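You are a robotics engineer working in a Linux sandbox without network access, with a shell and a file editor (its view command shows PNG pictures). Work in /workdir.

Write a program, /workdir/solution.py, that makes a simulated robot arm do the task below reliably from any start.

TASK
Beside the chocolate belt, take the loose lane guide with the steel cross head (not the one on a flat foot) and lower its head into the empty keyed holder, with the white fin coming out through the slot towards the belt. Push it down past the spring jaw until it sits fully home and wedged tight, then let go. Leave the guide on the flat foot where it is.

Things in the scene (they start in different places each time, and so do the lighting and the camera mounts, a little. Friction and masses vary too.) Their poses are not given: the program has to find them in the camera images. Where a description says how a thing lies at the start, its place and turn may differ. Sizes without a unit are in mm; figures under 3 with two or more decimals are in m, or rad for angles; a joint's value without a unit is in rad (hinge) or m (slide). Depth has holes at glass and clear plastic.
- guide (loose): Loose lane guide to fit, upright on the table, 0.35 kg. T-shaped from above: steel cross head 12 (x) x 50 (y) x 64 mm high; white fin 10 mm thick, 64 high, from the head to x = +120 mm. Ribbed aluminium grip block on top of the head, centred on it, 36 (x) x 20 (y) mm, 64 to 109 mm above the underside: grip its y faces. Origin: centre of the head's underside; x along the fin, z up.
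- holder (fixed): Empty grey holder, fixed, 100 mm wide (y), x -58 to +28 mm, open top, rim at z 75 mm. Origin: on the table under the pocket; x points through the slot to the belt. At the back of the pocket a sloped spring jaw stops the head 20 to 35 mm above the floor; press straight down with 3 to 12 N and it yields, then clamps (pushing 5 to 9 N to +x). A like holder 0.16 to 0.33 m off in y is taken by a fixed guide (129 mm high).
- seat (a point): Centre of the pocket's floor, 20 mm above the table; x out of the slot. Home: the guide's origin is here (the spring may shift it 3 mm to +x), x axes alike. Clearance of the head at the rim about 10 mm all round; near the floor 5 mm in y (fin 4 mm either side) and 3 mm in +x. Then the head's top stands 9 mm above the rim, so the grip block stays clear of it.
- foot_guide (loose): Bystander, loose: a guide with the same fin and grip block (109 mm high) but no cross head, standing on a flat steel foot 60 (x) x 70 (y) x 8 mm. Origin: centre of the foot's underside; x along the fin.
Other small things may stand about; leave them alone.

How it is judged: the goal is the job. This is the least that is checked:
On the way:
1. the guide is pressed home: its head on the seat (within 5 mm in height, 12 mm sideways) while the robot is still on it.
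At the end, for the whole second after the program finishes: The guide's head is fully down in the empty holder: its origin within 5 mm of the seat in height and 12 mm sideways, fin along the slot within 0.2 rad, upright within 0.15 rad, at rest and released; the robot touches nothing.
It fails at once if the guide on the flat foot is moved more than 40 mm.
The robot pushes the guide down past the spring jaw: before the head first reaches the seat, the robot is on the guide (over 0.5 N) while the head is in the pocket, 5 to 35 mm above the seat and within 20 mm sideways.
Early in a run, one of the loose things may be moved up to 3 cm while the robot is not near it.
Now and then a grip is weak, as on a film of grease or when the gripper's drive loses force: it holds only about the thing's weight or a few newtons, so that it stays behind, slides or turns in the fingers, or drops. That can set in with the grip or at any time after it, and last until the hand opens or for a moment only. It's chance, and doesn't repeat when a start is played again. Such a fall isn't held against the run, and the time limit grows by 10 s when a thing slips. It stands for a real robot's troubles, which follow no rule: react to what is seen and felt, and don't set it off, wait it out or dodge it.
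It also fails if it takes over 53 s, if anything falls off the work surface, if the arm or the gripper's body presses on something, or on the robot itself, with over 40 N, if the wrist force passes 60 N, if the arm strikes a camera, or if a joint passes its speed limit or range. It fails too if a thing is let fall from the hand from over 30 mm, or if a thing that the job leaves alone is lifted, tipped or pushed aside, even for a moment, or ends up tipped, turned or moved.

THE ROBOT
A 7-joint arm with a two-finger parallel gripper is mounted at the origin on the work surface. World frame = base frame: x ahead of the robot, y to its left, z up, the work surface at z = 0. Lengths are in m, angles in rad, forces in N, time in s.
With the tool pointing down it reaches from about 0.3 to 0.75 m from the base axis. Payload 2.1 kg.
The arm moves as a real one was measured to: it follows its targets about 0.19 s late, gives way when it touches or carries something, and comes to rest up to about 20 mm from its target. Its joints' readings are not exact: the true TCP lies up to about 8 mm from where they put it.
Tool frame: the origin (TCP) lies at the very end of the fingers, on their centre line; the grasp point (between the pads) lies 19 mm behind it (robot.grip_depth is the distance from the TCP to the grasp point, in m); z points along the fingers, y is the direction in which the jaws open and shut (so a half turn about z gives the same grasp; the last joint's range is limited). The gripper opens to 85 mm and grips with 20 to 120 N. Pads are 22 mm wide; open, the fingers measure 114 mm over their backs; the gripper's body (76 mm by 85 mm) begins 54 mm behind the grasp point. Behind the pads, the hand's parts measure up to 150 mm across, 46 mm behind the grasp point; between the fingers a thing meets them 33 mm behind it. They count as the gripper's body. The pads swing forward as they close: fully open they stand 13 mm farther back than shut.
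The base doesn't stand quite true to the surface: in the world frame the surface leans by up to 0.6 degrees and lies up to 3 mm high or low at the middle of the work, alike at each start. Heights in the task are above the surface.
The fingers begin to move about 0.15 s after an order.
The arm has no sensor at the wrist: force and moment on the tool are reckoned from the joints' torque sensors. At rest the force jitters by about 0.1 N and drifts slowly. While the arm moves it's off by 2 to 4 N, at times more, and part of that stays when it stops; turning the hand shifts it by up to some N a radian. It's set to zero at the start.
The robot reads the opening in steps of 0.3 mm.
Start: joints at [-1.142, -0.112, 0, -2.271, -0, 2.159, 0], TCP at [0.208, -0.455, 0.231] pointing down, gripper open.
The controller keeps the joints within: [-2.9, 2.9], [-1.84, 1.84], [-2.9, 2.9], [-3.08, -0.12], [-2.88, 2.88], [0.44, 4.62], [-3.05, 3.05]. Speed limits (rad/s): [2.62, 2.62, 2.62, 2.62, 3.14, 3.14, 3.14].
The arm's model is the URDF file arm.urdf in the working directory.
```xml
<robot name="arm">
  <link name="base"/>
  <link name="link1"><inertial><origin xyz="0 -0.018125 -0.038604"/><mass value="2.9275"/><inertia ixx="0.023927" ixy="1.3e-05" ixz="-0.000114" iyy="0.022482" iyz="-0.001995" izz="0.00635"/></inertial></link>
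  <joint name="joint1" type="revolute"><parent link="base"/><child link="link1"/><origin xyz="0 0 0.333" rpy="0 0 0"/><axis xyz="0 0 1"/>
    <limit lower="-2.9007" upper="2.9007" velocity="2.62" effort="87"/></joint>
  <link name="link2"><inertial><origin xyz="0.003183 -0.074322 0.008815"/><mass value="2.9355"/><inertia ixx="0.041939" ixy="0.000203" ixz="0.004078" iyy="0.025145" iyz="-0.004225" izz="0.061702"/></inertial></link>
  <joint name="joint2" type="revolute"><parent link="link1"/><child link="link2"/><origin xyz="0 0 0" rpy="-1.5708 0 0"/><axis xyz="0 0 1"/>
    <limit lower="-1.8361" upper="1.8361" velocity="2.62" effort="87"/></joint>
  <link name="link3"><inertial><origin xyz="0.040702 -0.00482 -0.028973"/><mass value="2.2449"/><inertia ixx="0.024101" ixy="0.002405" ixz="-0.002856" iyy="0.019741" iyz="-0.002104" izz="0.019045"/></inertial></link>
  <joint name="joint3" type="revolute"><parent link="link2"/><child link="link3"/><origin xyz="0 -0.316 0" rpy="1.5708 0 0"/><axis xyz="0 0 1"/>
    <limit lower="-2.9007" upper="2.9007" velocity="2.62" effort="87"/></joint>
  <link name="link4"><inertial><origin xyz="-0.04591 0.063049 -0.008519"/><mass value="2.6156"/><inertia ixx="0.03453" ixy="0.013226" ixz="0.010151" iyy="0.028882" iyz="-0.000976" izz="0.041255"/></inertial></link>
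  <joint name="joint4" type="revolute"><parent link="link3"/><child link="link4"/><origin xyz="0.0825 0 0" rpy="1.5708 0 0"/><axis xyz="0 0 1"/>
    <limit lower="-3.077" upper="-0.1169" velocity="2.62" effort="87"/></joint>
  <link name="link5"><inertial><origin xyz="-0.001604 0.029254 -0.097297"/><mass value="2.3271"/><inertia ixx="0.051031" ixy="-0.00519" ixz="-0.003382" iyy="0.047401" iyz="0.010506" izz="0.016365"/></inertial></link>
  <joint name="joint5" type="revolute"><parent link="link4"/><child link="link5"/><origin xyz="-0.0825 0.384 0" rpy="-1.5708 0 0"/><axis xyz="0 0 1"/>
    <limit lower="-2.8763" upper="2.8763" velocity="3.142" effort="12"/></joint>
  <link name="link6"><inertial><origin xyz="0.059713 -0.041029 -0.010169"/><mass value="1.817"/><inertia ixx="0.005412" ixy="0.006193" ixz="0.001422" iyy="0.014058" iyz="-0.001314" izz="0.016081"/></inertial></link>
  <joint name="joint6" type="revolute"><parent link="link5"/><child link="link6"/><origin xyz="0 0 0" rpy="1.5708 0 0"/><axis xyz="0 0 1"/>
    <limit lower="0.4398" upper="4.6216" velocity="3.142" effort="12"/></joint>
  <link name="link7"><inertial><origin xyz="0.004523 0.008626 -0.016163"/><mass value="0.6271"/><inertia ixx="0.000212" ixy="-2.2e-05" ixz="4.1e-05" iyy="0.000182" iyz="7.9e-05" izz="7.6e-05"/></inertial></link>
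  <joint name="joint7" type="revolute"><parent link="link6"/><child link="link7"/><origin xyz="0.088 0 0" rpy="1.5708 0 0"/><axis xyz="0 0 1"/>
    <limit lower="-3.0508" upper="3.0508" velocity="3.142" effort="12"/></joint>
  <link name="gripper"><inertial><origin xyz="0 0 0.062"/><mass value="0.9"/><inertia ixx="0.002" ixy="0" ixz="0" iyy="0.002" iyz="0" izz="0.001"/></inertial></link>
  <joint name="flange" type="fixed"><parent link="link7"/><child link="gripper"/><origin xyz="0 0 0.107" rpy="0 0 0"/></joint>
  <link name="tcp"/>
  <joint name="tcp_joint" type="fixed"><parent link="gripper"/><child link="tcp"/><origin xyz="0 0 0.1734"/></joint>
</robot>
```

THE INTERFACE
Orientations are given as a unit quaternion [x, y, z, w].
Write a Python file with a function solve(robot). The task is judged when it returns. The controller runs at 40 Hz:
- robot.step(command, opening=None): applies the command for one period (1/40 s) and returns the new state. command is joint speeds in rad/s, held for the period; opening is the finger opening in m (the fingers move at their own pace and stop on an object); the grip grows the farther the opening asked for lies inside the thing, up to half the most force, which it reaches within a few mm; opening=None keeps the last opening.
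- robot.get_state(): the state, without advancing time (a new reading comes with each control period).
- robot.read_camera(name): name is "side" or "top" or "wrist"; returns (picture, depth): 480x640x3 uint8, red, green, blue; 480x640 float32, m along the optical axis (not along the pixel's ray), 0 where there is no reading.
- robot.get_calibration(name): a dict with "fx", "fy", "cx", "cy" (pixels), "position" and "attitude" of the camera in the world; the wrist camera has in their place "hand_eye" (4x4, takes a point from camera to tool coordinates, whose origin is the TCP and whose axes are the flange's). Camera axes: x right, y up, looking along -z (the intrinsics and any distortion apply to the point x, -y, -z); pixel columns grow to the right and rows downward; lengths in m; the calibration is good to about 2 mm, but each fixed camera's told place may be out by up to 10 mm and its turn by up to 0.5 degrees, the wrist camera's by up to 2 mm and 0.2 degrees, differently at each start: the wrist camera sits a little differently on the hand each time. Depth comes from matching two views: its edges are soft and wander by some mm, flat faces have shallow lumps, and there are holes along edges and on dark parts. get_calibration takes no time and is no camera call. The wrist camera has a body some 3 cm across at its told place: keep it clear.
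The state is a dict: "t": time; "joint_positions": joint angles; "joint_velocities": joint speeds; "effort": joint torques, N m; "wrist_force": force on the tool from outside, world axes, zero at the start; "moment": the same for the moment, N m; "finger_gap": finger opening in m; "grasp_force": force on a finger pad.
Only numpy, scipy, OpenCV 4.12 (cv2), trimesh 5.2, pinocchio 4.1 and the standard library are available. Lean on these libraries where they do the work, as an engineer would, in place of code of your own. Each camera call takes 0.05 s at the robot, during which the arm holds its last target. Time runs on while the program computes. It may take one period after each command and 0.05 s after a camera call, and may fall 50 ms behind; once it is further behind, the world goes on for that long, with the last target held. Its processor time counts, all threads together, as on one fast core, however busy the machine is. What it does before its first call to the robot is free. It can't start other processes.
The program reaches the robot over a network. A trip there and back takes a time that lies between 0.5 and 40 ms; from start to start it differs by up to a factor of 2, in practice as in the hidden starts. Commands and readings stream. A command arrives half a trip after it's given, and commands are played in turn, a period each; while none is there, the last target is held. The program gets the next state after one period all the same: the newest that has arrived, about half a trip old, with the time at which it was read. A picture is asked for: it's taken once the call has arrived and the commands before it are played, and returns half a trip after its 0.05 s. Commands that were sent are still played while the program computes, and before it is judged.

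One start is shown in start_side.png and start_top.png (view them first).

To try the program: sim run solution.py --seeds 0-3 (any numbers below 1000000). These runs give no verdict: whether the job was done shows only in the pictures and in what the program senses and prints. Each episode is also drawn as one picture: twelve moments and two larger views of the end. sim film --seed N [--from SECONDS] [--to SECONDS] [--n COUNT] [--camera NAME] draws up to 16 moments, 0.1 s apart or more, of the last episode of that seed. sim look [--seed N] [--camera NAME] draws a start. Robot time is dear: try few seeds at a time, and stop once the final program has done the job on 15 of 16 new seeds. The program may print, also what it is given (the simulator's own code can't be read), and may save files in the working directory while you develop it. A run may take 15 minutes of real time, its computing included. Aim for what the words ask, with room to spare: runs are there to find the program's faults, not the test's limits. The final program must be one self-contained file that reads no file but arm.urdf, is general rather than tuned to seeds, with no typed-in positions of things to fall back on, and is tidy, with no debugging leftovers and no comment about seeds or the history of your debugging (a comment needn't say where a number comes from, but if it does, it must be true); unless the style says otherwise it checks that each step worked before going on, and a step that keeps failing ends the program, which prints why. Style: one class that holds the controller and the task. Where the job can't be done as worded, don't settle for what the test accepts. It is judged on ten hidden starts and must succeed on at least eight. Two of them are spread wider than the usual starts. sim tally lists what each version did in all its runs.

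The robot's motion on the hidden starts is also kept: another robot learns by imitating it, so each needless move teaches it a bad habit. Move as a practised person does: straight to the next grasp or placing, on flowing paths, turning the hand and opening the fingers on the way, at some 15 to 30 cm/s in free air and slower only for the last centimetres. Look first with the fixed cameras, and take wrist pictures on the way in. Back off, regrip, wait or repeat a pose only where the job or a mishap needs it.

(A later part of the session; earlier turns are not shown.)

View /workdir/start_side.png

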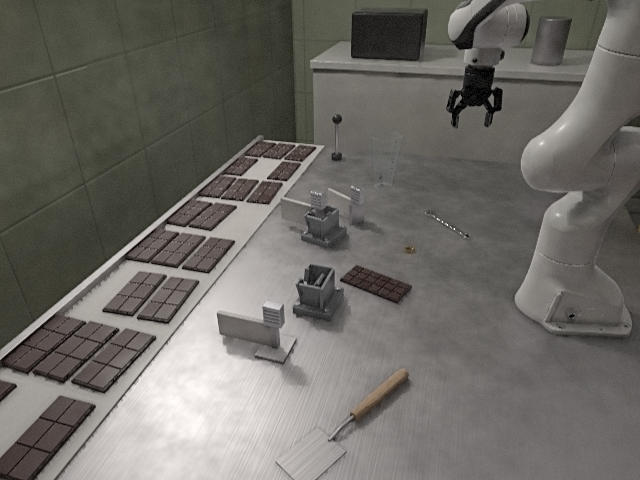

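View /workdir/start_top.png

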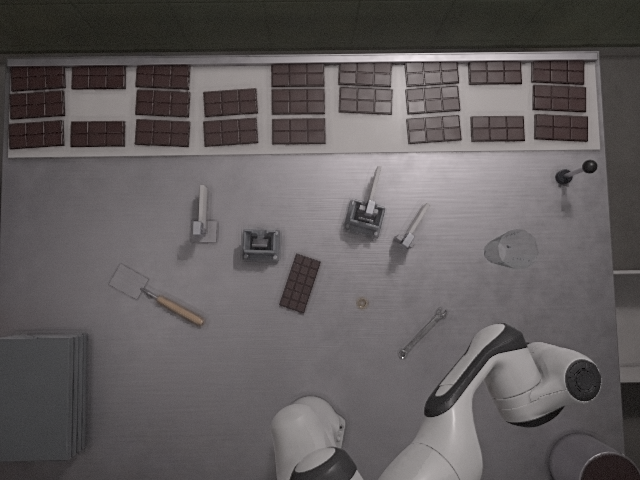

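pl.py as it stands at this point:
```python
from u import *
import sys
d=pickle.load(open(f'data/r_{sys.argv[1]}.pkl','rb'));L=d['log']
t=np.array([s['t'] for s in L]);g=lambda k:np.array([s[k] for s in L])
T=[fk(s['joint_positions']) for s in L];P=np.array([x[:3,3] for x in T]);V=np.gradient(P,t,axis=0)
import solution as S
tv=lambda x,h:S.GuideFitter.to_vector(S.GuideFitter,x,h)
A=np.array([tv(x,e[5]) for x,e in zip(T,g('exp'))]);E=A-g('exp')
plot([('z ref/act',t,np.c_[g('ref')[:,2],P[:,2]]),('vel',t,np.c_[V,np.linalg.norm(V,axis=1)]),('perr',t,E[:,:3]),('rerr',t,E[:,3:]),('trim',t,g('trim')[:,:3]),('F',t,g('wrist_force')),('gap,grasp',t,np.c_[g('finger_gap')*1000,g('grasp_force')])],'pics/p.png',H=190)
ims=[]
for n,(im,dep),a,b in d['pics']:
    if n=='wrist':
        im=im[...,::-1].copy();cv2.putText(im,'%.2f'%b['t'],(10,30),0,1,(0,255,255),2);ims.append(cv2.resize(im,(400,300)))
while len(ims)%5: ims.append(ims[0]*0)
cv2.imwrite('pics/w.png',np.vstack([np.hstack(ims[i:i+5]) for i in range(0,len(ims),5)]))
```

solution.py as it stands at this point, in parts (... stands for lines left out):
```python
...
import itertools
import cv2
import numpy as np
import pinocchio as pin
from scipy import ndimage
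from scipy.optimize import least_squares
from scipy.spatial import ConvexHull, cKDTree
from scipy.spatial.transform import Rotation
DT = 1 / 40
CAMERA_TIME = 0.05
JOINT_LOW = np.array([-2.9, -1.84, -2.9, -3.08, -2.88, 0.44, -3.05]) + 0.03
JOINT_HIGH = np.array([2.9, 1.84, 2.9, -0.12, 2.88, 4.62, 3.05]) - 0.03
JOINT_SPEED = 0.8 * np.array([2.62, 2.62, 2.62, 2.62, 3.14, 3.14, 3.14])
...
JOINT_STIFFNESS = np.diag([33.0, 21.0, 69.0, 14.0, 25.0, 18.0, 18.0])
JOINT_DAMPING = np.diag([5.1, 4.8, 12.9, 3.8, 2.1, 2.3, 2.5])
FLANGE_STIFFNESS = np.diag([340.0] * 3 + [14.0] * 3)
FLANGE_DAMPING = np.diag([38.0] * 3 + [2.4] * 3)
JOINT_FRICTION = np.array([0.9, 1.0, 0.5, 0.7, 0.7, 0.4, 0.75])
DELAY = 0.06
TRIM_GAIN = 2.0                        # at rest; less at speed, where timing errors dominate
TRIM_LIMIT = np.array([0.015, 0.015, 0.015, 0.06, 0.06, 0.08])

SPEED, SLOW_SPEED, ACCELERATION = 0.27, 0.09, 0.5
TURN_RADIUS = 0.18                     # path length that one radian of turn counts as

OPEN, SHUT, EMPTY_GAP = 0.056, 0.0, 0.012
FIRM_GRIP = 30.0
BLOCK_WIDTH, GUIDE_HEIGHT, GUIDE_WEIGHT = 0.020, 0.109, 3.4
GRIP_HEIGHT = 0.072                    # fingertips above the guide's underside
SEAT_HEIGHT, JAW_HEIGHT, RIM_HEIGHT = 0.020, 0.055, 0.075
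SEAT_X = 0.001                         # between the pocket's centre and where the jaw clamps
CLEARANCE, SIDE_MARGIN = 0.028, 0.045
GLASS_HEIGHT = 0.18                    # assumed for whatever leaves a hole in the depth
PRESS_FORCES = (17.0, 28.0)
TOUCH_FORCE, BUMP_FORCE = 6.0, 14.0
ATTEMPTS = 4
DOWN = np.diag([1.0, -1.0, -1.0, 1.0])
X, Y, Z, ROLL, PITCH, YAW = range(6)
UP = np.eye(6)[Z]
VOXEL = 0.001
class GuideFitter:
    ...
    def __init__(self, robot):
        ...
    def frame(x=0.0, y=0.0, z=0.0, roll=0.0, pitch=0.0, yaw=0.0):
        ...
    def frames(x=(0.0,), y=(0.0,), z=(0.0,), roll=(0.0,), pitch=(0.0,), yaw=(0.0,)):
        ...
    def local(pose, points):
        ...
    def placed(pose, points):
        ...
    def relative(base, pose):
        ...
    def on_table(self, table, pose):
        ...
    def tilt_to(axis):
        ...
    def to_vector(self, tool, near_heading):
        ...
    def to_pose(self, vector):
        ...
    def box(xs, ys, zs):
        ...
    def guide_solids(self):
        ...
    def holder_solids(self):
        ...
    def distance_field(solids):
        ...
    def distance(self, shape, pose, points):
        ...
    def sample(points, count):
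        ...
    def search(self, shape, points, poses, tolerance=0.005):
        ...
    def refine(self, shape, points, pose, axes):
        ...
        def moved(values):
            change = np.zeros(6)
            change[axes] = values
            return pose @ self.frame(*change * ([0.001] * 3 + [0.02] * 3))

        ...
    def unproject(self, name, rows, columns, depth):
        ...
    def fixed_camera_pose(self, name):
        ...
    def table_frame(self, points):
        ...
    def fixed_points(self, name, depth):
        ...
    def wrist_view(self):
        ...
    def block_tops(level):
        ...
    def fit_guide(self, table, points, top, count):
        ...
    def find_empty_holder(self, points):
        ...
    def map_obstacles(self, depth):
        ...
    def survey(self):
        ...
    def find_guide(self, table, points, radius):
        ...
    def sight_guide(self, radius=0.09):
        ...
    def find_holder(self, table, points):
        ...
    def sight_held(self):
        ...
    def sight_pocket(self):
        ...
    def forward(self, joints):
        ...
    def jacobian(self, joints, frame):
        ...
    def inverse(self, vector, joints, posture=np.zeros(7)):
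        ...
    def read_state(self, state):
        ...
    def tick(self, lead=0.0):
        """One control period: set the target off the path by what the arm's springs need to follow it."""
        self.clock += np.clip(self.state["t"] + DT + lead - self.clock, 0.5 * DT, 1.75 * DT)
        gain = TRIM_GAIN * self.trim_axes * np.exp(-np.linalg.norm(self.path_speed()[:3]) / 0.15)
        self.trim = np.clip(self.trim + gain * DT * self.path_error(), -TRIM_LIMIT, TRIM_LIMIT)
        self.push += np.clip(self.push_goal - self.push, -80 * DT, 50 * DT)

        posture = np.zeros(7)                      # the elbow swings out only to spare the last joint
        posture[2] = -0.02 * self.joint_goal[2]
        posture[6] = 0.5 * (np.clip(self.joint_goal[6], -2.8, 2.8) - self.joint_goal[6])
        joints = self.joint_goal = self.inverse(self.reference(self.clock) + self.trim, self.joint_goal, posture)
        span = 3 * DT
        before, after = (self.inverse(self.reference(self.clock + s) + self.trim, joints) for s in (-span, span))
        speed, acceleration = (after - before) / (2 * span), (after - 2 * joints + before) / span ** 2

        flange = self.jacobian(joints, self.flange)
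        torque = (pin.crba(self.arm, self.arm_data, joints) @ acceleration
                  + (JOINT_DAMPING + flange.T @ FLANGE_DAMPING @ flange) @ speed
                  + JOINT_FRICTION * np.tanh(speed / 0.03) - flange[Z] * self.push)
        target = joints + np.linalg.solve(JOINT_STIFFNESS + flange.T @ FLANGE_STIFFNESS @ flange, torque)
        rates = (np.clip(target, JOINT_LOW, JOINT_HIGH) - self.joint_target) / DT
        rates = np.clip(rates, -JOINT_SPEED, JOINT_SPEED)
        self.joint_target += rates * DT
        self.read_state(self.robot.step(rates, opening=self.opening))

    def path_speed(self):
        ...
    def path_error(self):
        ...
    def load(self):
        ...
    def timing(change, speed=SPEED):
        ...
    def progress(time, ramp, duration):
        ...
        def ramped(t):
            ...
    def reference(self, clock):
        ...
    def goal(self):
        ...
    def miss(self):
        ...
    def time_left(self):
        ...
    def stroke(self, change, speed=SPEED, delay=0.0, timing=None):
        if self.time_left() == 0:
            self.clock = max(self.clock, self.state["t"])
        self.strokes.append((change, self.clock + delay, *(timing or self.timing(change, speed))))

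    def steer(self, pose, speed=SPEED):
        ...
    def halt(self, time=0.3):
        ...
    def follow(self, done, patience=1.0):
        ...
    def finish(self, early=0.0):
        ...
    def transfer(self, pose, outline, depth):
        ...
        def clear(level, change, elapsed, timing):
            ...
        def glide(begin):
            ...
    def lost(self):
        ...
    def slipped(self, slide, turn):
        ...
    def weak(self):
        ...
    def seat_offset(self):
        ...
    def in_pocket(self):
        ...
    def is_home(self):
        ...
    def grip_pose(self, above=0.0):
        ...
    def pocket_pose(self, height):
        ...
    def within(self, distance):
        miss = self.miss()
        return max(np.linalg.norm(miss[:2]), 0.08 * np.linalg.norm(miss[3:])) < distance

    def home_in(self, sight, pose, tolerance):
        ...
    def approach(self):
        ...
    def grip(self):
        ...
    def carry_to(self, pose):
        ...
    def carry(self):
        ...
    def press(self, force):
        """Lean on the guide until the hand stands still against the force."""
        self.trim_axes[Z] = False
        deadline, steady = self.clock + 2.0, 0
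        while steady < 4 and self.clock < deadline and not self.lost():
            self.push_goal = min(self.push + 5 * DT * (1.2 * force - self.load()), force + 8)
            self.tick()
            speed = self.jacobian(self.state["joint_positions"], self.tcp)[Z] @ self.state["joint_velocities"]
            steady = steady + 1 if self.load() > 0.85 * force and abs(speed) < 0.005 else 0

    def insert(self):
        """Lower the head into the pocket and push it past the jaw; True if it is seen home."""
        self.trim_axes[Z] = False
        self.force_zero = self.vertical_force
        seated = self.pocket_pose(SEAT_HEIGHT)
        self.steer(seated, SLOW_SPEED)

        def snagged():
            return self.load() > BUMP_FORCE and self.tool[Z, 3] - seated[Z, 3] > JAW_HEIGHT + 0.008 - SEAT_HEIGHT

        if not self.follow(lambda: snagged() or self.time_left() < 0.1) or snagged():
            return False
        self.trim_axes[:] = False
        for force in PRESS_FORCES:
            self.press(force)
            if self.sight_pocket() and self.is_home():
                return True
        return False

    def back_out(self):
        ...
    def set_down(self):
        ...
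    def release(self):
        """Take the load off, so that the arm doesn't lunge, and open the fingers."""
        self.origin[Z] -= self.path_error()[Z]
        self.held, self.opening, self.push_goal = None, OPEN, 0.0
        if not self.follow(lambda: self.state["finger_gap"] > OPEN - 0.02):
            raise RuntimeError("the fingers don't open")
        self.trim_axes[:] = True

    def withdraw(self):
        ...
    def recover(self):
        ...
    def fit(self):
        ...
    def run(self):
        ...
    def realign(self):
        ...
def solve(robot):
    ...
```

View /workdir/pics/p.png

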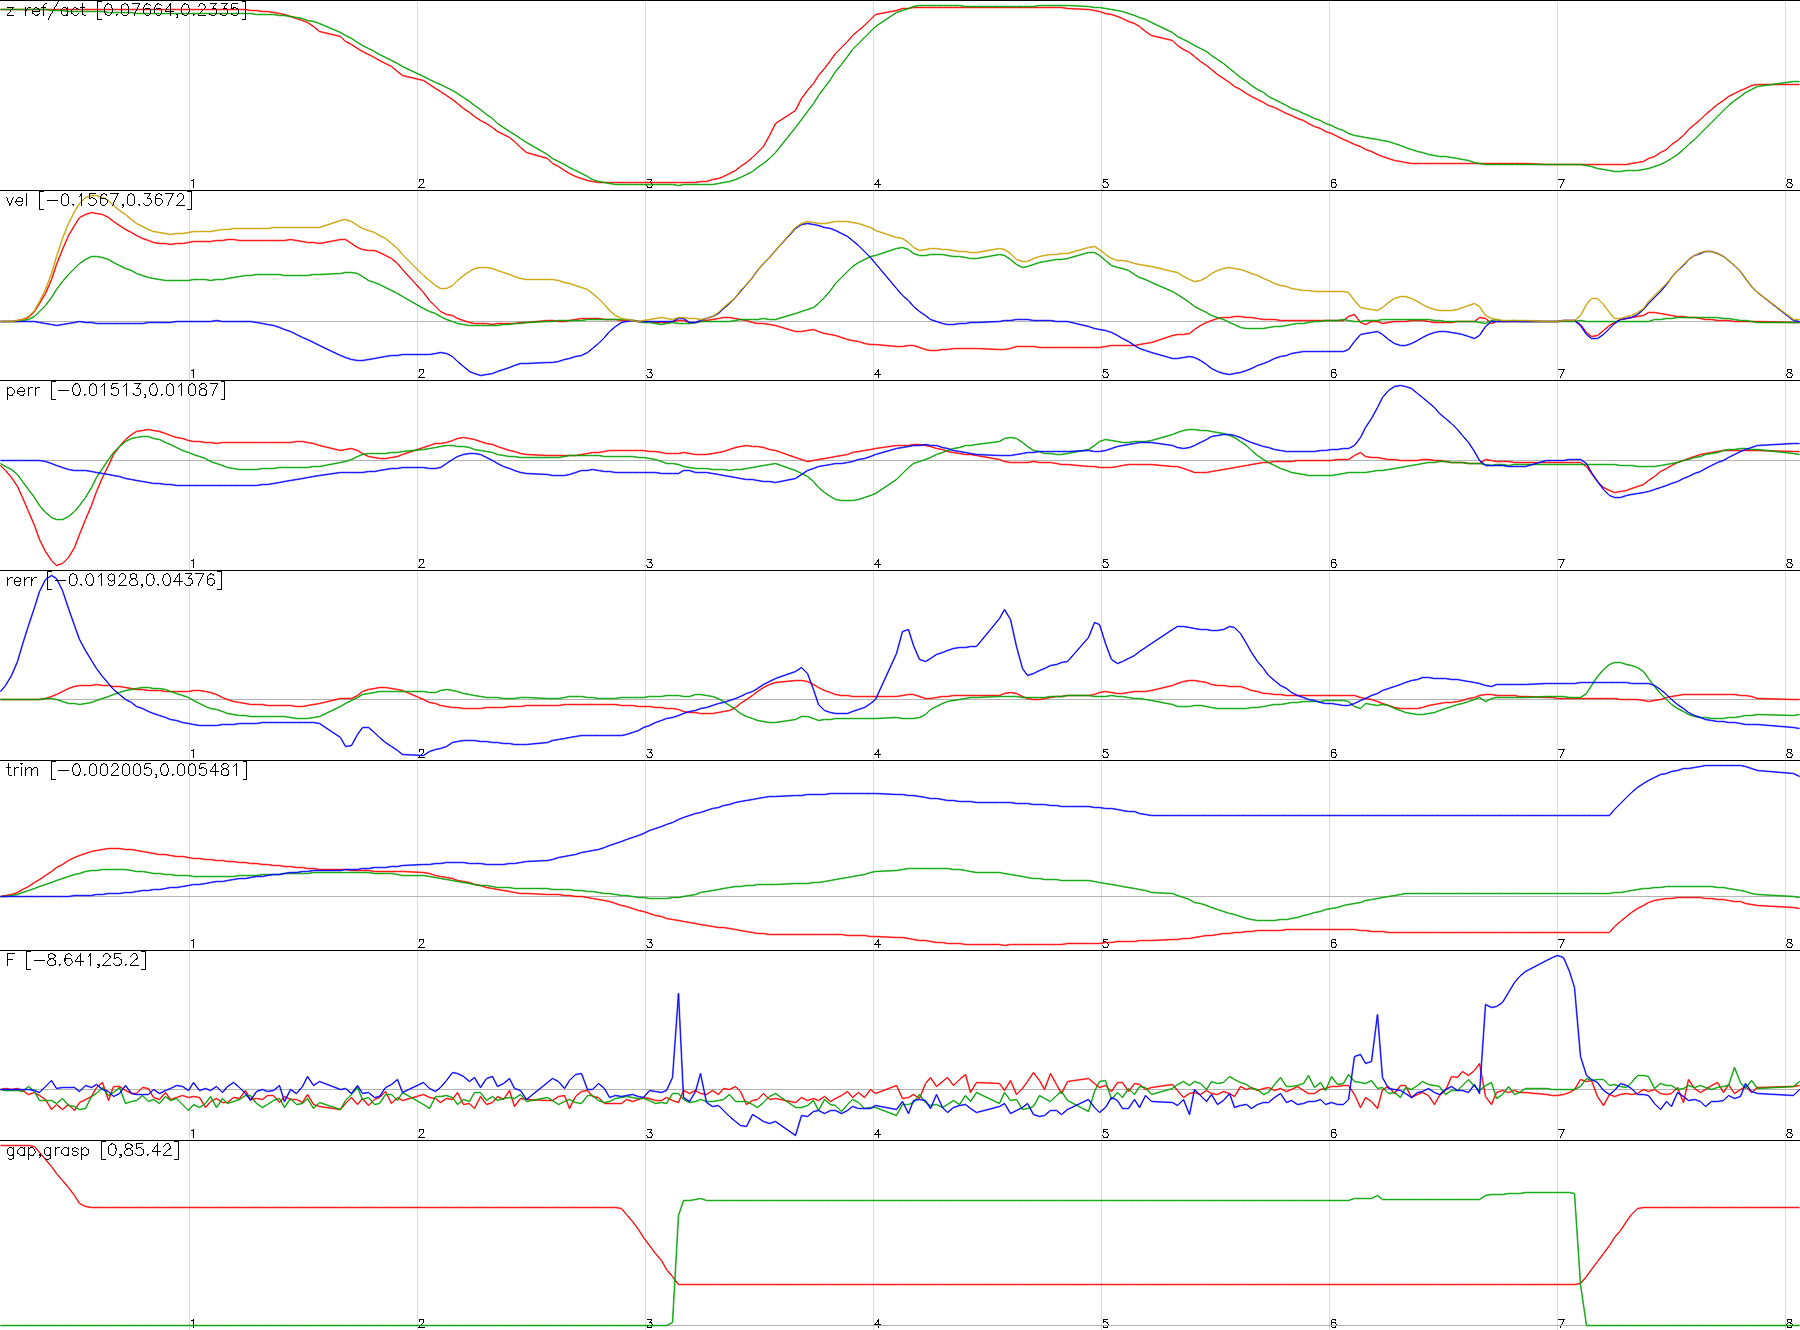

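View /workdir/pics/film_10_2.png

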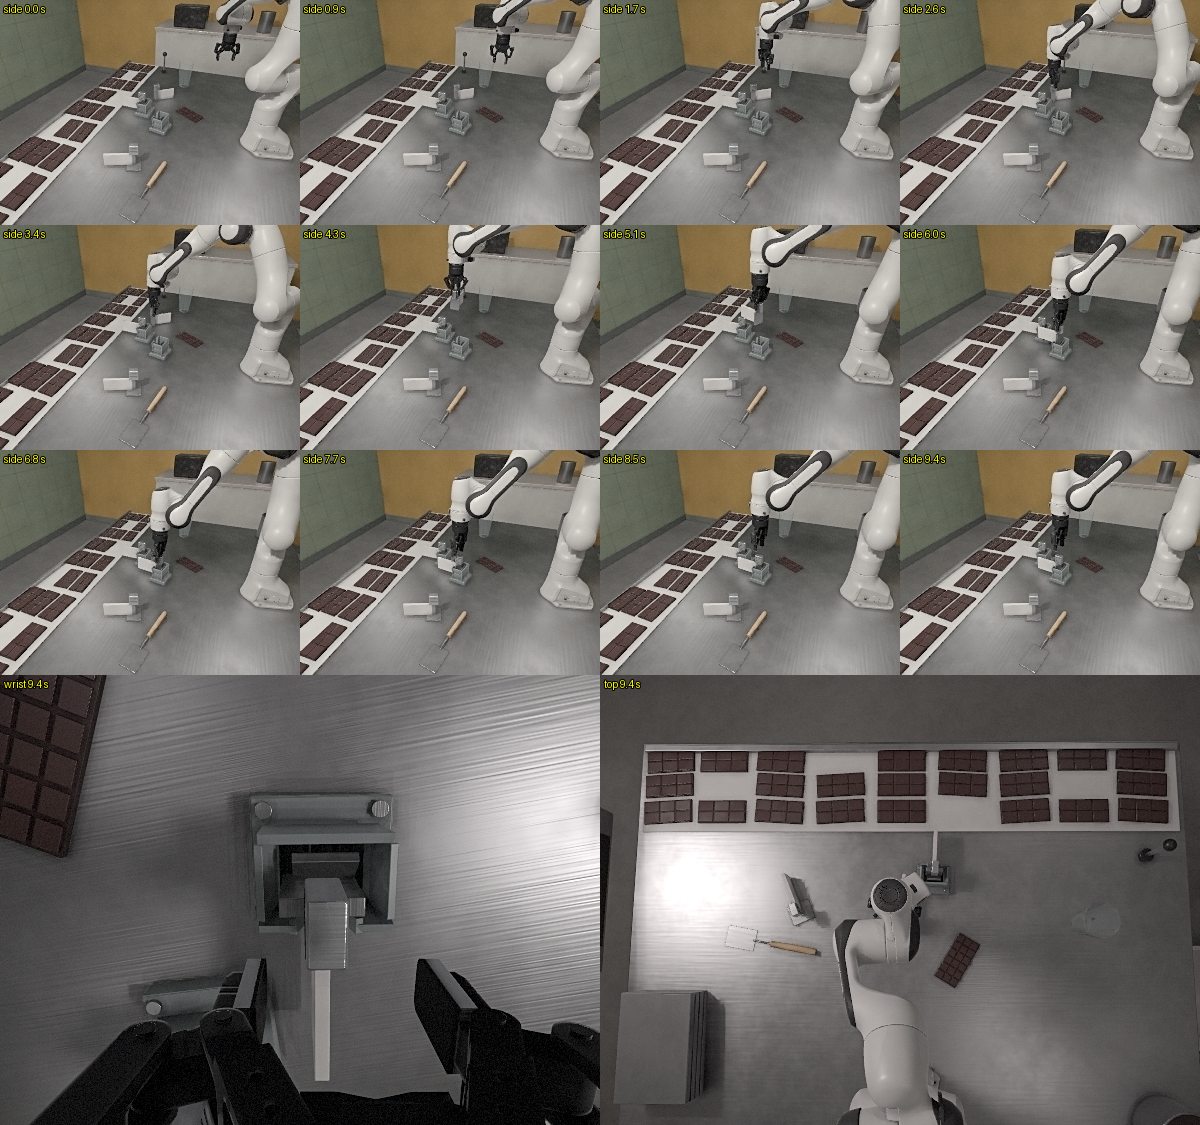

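```bash
cd /workdir; cat > ed.py <<'E'
s=open('solution.py').read()
def rep(a,b):
    global s
    assert s.count(a)==1,a
    s=s.replace(a,b)
    open('solution.py','w').write(s)
E
python3 - <<'E'
from ed import rep
rep('''        if self.time_left() == 0:
            self.clock = max(self.clock, self.state["t"])
''','''        if self.time_left() == 0:
            self.read_state(self.robot.get_state())
            self.clock = max(self.clock, self.state["t"])
''')
rep("[0.001] * 3 + [0.02] * 3","[0.003] * 3 + [0.06] * 3")
rep("GRIP_HEIGHT = 0.072 ","GRIP_HEIGHT = 0.074 ")
rep("-80 * DT, 50 * DT","-160 * DT, 50 * DT")
rep('''            steady = steady + 1 if self.load() > 0.85 * force and abs(speed) < 0.005 else 0
''','''            steady = steady + 1 if self.load() > 0.85 * force and abs(speed) < 0.005 else 0
        self.push_goal = self.push
''')
rep("self.push_goal = min(self.push + 5 * DT * (1.2 * force - self.load()), force + 8)","self.push_goal = min(self.push + 4 * DT * (1.1 * force - self.load()), force + 8)")
rep('''        self.held, self.opening, self.push_goal = None, OPEN, 0.0
        if not''','''        self.held, self.push_goal = None, 0.0
        self.follow(lambda: self.push <= 0)
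        self.opening = OPEN
        if not''')
rep('''        miss = self.miss()
        return max(np.linalg.norm(miss[:2]), 0.08 * np.linalg.norm(miss[3:])) < distance''','''        """Whether the hand is about to arrive: this near sideways, nearly turned, and not still rising."""
        miss = self.miss()
        return max(np.linalg.norm(miss[:2]), 0.08 * np.linalg.norm(miss[3:]), 2.5 * miss[Z]) < distance''')
rep('''        seated = self.pocket_pose(SEAT_HEIGHT)
        self.steer(seated, SLOW_SPEED)

        def snagged():
            return self.load() > BUMP_FORCE and self.tool[Z, 3] - seated[Z, 3] > JAW_HEIGHT + 0.008 - SEAT_HEIGHT

''','''        self.steer(self.pocket_pose(SEAT_HEIGHT), SLOW_SPEED)

        def height():
            return SEAT_HEIGHT - self.miss()[Z]

        def snagged():
            return self.load() > BUMP_FORCE and height() > JAW_HEIGHT + 0.008

        if height() > RIM_HEIGHT:
            self.follow(lambda: snagged() or height() < RIM_HEIGHT + 0.022)
            if self.sight_pocket():
                self.steer(self.pocket_pose(SEAT_HEIGHT))
''')
E
cat solution.py harness.py > dev.py; sim run dev.py --seeds 3-10 > o.txt; grep -Ev "sight_held|find_holder|sight_guide True|drawn" o.txt
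```

```text
seed 3: ran (12.4 s, 0.14 s of it while the program computed)
  peaks (forces smoothed over 0.04 s; joint_speed as a share of its limit): {'wrist_N': 22.06, 'joint_speed': 0.43}
  printed:
    0.00 survey False 93ms (array([ 0.5383,  0.3851,  0.    ,  0.    ,  0.    , -2.8834]), array([ 0.6064, -0.1661,  0.    ,  0.    ,  0.    , -0.0131]))
    4.64 approach True 321ms (0.0559, 0.0)
    5.09 grip True 29ms (0.0195, 58.7)
    8.20 carry True 365ms (0.0195, 58.6)
    9.71 press False 39ms (np.float64(22.6), np.float64(15.9), array([-0.001 , -0.0012, -0.0002, -0.0041,  0.0021, -0.0043]))
    9.84 is_home True 0ms [ 0.0025  0.0001  0.0001  0.004  -0.0015  0.0044]
    9.84 insert True 191ms (0.0195, 62.7)
    10.24 release False 36ms (0.0365, 0.0)
    11.07 is_home True 0ms [0.0025 0.0011 0.     0.0043 0.     0.0049]
    The guide is home and released.
    log 629b
seed 4: ran (10.24 s, 0.16 s of it while the program computed)
  peaks (forces smoothed over 0.04 s; joint_speed as a share of its limit): {'wrist_N': 21.42, 'joint_speed': 0.23}
  printed:
    0.00 survey False 110ms (array([ 0.4609, -0.345 ,  0.    ,  0.    ,  0.    , -0.0272]), array([ 0.6382,  0.2293,  0.    ,  0.    ,  0.    , -0.2064]))
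    2.29 approach True 179ms (0.0559, 0.0)
    2.74 grip True 32ms (0.0195, 59.0)
    6.06 carry True 444ms (0.0195, 58.9)
    7.54 press False 40ms (np.float64(20.6), np.float64(15.0), array([ 0.0003,  0.0023,  0.0001,  0.0016, -0.0025,  0.0056]))
    7.67 is_home True 0ms [ 0.0023 -0.0028 -0.0002 -0.0026 -0.001  -0.0032]
    7.67 insert True 207ms (0.0195, 62.5)
    8.07 release False 37ms (0.0365, 0.0)
    8.92 is_home True 0ms [ 0.0019 -0.0027 -0.0003 -0.0052 -0.001  -0.014 ]
    The guide is home and released.
    log 57b6
seed 5: ran (11.12 s, 0.18 s of it while the program computed)
  peaks (forces smoothed over 0.04 s; joint_speed as a share of its limit): {'wrist_N': 19.53, 'joint_speed': 0.31}
  printed:
    0.00 survey False 114ms (array([ 0.572 ,  0.2227,  0.    ,  0.    ,  0.    , -0.2056]), array([ 0.5379, -0.1999,  0.    ,  0.    ,  0.    , -0.105 ]))
    4.12 approach True 294ms (0.0559, 0.0)
    4.55 grip True 29ms (0.0195, 53.6)
    6.88 carry True 277ms (0.0195, 58.8)
    8.42 press False 44ms (np.float64(19.9), np.float64(16.3), array([-0.0009, -0.0004,  0.001 ,  0.0066, -0.0014, -0.0039]))
    8.53 is_home True 0ms [ 0.0021 -0.0015 -0.0002 -0.0078 -0.001  -0.0058]
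    8.53 insert True 199ms (0.0195, 62.0)
    8.96 release False 38ms (0.0377, 0.0)
    9.81 is_home True 0ms [ 0.0045 -0.     -0.0002  0.008   0.001   0.0132]
    The guide is home and released.
    log c2fe
seed 6: ran (9.76 s, 0.18 s of it while the program computed)
  peaks (forces smoothed over 0.04 s; joint_speed as a share of its limit): {'wrist_N': 21.38, 'joint_speed': 0.28}
  printed:
    0.00 survey False 115ms (array([ 0.5424, -0.2417,  0.    ,  0.    ,  0.    , -1.4614]), array([ 0.5638,  0.1979,  0.    ,  0.    ,  0.    , -0.0999]))
    2.74 approach True 206ms (0.0559, 0.0)
    3.19 grip True 30ms (0.0192, 58.6)
    5.53 carry True 273ms (0.0192, 58.7)
    7.01 press False 40ms (np.float64(20.5), np.float64(14.8), array([-0.0002,  0.0009,  0.001 ,  0.0025, -0.0024,  0.009 ]))
    7.14 is_home True 0ms [ 0.003  -0.002  -0.0001 -0.0052  0.0019  0.0068]
    7.14 insert True 211ms (0.0192, 62.4)
    7.57 release False 39ms (0.0389, 0.0)
    8.43 is_home True 0ms [ 0.0045 -0.0012 -0.0003 -0.0009  0.0003 -0.0272]
    The guide is home and released.
    log 113d
seed 7: ran (11.56 s, 0.13 s of it while the program computed)
  peaks (forces smoothed over 0.04 s; joint_speed as a share of its limit): {'wrist_N': 22.21, 'joint_speed': 0.35}
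  printed:
    0.00 survey False 82ms (array([ 0.4903,  0.3647,  0.    ,  0.    , -0.    ,  0.7792]), array([ 0.5733, -0.0931,  0.    ,  0.    ,  0.    , -0.104 ]))
    4.37 approach True 293ms (0.0559, 0.0)
    4.82 grip True 32ms (0.0195, 59.4)
    7.24 carry True 301ms (0.0195, 59.3)
    8.80 press False 45ms (np.float64(20.5), np.float64(17.8), array([-0.0003,  0.0017,  0.001 ,  0.0052, -0.0005, -0.0007]))
    8.93 is_home True 0ms [ 0.0025 -0.0031 -0.0001 -0.0058  0.0005 -0.0021]
    8.93 insert True 212ms (0.0195, 62.7)
    9.38 release False 39ms (0.0389, 0.0)
    10.22 is_home True 0ms [ 0.0045 -0.0037 -0.0002  0.0114  0.0019 -0.0466]
    The guide is home and released.
    log d650
seed 8: ran (10.12 s, 0.12 s of it while the program computed)
  peaks (forces smoothed over 0.04 s; joint_speed as a share of its limit): {'wrist_N': 21.06, 'joint_speed': 0.31}
  printed:
    0.00 survey False 76ms (array([ 0.4633,  0.2349,  0.    ,  0.    , -0.    ,  0.4864]), array([ 0.4821,  0.1124,  0.    ,  0.    , -0.    ,  0.1253]))
    2.93 sight_guide False 20ms (array([ 0.4633,  0.2349,  0.    ,  0.    , -0.    ,  0.4864]), array([ 0.0257,  0.0647, -0.0663, -0.0033, -0.0017,  0.1527]))
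    4.18 approach True 296ms (0.0559, 0.0)
    4.63 grip True 28ms (0.0195, 59.1)
    5.81 carry True 158ms (0.0195, 59.1)
    7.36 press False 45ms (np.float64(19.9), np.float64(18.2), array([-0.0003,  0.    ,  0.0018, -0.0022, -0.0014,  0.0011]))
    7.49 is_home True 0ms [ 0.0032 -0.001  -0.0002  0.0005  0.0002  0.007 ]
    7.49 insert True 204ms (0.0195, 62.4)
    7.94 release False 41ms (0.0389, 0.0)
    8.78 is_home True 0ms [ 0.0043 -0.0008 -0.0001 -0.0023  0.0019 -0.0288]
    The guide is home and released.
    log 647e
seed 9: ran (10.6 s, 0.16 s of it while the program computed)
  peaks (forces smoothed over 0.04 s; joint_speed as a share of its limit): {'wrist_N': 18.63, 'joint_speed': 0.6}
  printed:
    0.00 survey False 103ms (array([ 0.6496, -0.305 ,  0.    ,  0.    , -0.    ,  2.3427]), array([ 0.5029, -0.1128,  0.    ,  0.    , -0.    ,  0.1557]))
    3.56 approach True 259ms (0.0559, 0.0)
    3.98 grip True 27ms (0.0195, 50.2)
    6.41 carry True 310ms (0.0192, 65.9)
    7.92 press False 44ms (np.float64(20.5), np.float64(15.4), array([-0.0011,  0.0007,  0.0006,  0.0021,  0.0024, -0.0057]))
    8.04 is_home True 0ms [ 0.002  -0.0026 -0.0001 -0.0046 -0.0007  0.0066]
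    8.04 insert True 213ms (0.0192, 68.9)
    8.44 release False 36ms (0.0374, 0.0)
    9.28 is_home True 0ms [ 0.002  -0.0019 -0.0001 -0.      0.001   0.0103]
    The guide is home and released.
    log ef75
seed 10: ran (11.8 s, 0.16 s of it while the program computed)
  peaks (forces smoothed over 0.04 s; joint_speed as a share of its limit): {'wrist_N': 19.17, 'joint_speed': 0.23}
  printed:
    0.00 survey False 85ms (array([ 0.4697, -0.2205,  0.    ,  0.    ,  0.    , -1.0086]), array([ 0.6477,  0.0188,  0.    ,  0.    ,  0.    , -0.1323]))
    2.52 approach True 203ms (0.0559, 0.0)
    2.98 grip True 30ms (0.0195, 59.4)
    3.25 carry False 25ms (0.0195, 29.7)
    3.55 press False 0ms (np.float64(3.7), np.float64(-3.4), array([-0.0015,  0.0007, -0.016 ,  0.0094,  0.0138,  0.0073]))
    3.55 set_down False 30ms (0.0091, 2.9)
    4.45 recover False 59ms (0.0559, 0.0)
    5.30 approach True 95ms (0.0559, 0.0)
    5.75 grip True 33ms (0.0192, 59.4)
    7.65 carry True 253ms (0.0192, 59.3)
    9.12 press False 41ms (np.float64(21.8), np.float64(9.0), array([-0.0004,  0.0013,  0.001 ,  0.0034, -0.0007,  0.0003]))
    9.25 is_home True 0ms [ 0.0022 -0.0026 -0.0002 -0.0055 -0.0006 -0.0046]
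    9.25 insert True 210ms (0.0192, 61.7)
    9.62 release False 34ms (0.0362, 0.0)
    10.47 is_home True 0ms [ 0.0022 -0.0036 -0.0003  0.0047  0.0004  0.0035]
    The guide is home and released.
    log b9f5
8 run
```

```bash
cd /workdir; python3 pl.py ef75; cp pics/p.png pics/p0.png; python3 pl.py 647e; cp pics/w.png pics/w0.png; python3 pl.py b9f5; sed -n '/^seed 10: ran/,/log b9f5/p' o.txt | head -24; sed -n '/^seed 9: ran/,/log ef75/p' o.txt | grep held
```

View /workdir/pics/p.png

View /workdir/pics/p0.png

View /workdir/pics/w0.png

```text
seed 10: ran (11.8 s, 0.16 s of it while the program computed)
  peaks (forces smoothed over 0.04 s; joint_speed as a share of its limit): {'wrist_N': 19.17, 'joint_speed': 0.23}
  printed:
    0.00 survey False 85ms (array([ 0.4697, -0.2205,  0.    ,  0.    ,  0.    , -1.0086]), array([ 0.6477,  0.0188,  0.    ,  0.    ,  0.    , -0.1323]))
    1.52 sight_guide True 21ms (array([ 0.4732, -0.2334,  0.0031, -0.0087, -0.018 , -0.9762]), array([ 0.0512,  0.0469, -0.0616, -0.0032,  0.0015,  0.0268]))
    1.82 sight_guide True 22ms (array([ 0.4759, -0.2331,  0.0042, -0.0052, -0.0187, -0.9807]), array([ 0.0056,  0.0001, -0.0245, -0.0099,  0.0012,  0.021 ]))
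    2.35 sight_guide True 23ms (array([ 0.4752, -0.2323,  0.0042, -0.003 , -0.0176, -0.9835]), array([-0.0009, -0.    , -0.0278,  0.    ,  0.004 , -0.0003]))
    2.52 approach True 203ms (0.0559, 0.0)
    2.98 grip True 30ms (0.0195, 59.4)
    3.25 carry False 25ms (0.0195, 29.7)
    3.38 sight_held True 17ms [-0.0033  0.      0.0871 -0.     -0.0051  0.    ]
    3.55 press False 0ms (np.float64(3.7), np.float64(-3.4), array([-0.0015,  0.0007, -0.016 ,  0.0094,  0.0138,  0.0073]))
    3.55 set_down False 30ms (0.0091, 2.9)
    4.45 sight_guide True 21ms (array([ 0.4853, -0.2501,  0.0045, -0.0033, -0.0184, -1.0213]), array([ 0.001 , -0.0013,  0.0062, -0.0029, -0.0061, -0.0002]))
    4.45 recover False 59ms (0.0559, 0.0)
    4.58 sight_guide True 22ms (array([ 0.4843, -0.2508,  0.0046, -0.0033, -0.018 , -1.0294]), array([ 0.0097, -0.0163, -0.0075, -0.0137, -0.009 , -0.0384]))
    5.15 sight_guide True 23ms (array([ 0.4854, -0.2492,  0.0045, -0.0023, -0.018 , -1.0171]), array([ 0.0008, -0.0002, -0.0253, -0.0013, -0.0018, -0.0029]))
    5.30 approach True 95ms (0.0559, 0.0)
    5.75 grip True 33ms (0.0192, 59.4)
    6.22 sight_held True 19ms [ 0.0004 -0.      0.0733  0.      0.0017  0.    ]
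    6.67 sight_held True 22ms [ 0.0005 -0.      0.0733  0.      0.0037  0.    ]
    7.12 sight_held True 18ms [ 0.0005 -0.      0.0733  0.      0.0028  0.    ]
    7.35 sight_held True 21ms [ 0.0005 -0.      0.0733 -0.      0.0029  0.    ]
    7.35 find_holder True 18ms (array([ 0.6567,  0.0059,  0.0044, -0.0155, -0.0158, -0.1264]), array([ 0.0342,  0.0571, -0.0421,  0.0042,  0.0063,  0.1834]))
    4.46 sight_held True 23ms [ 0.0001 -0.      0.0724 -0.     -0.0017  0.    ]
    4.90 sight_held True 19ms [ 0.0001 -0.      0.0723 -0.     -0.0015  0.    ]
    5.35 sight_held True 17ms [-0.     -0.      0.0724 -0.     -0.0012  0.    ]
    5.79 sight_held True 18ms [-0.0003  0.      0.0724 -0.     -0.0047  0.    ]
    6.21 sight_held True 20ms [-0.005   0.      0.0743  0.     -0.0534  0.    ]
    6.41 sight_held True 16ms [-0.0051  0.      0.0741  0.     -0.0546  0.    ]
    6.80 sight_held True 20ms [-0.0051  0.      0.0742  0.     -0.054   0.    ]
    8.04 sight_held True 22ms [-0.0052  0.      0.0742  0.     -0.0562  0.    ]
```

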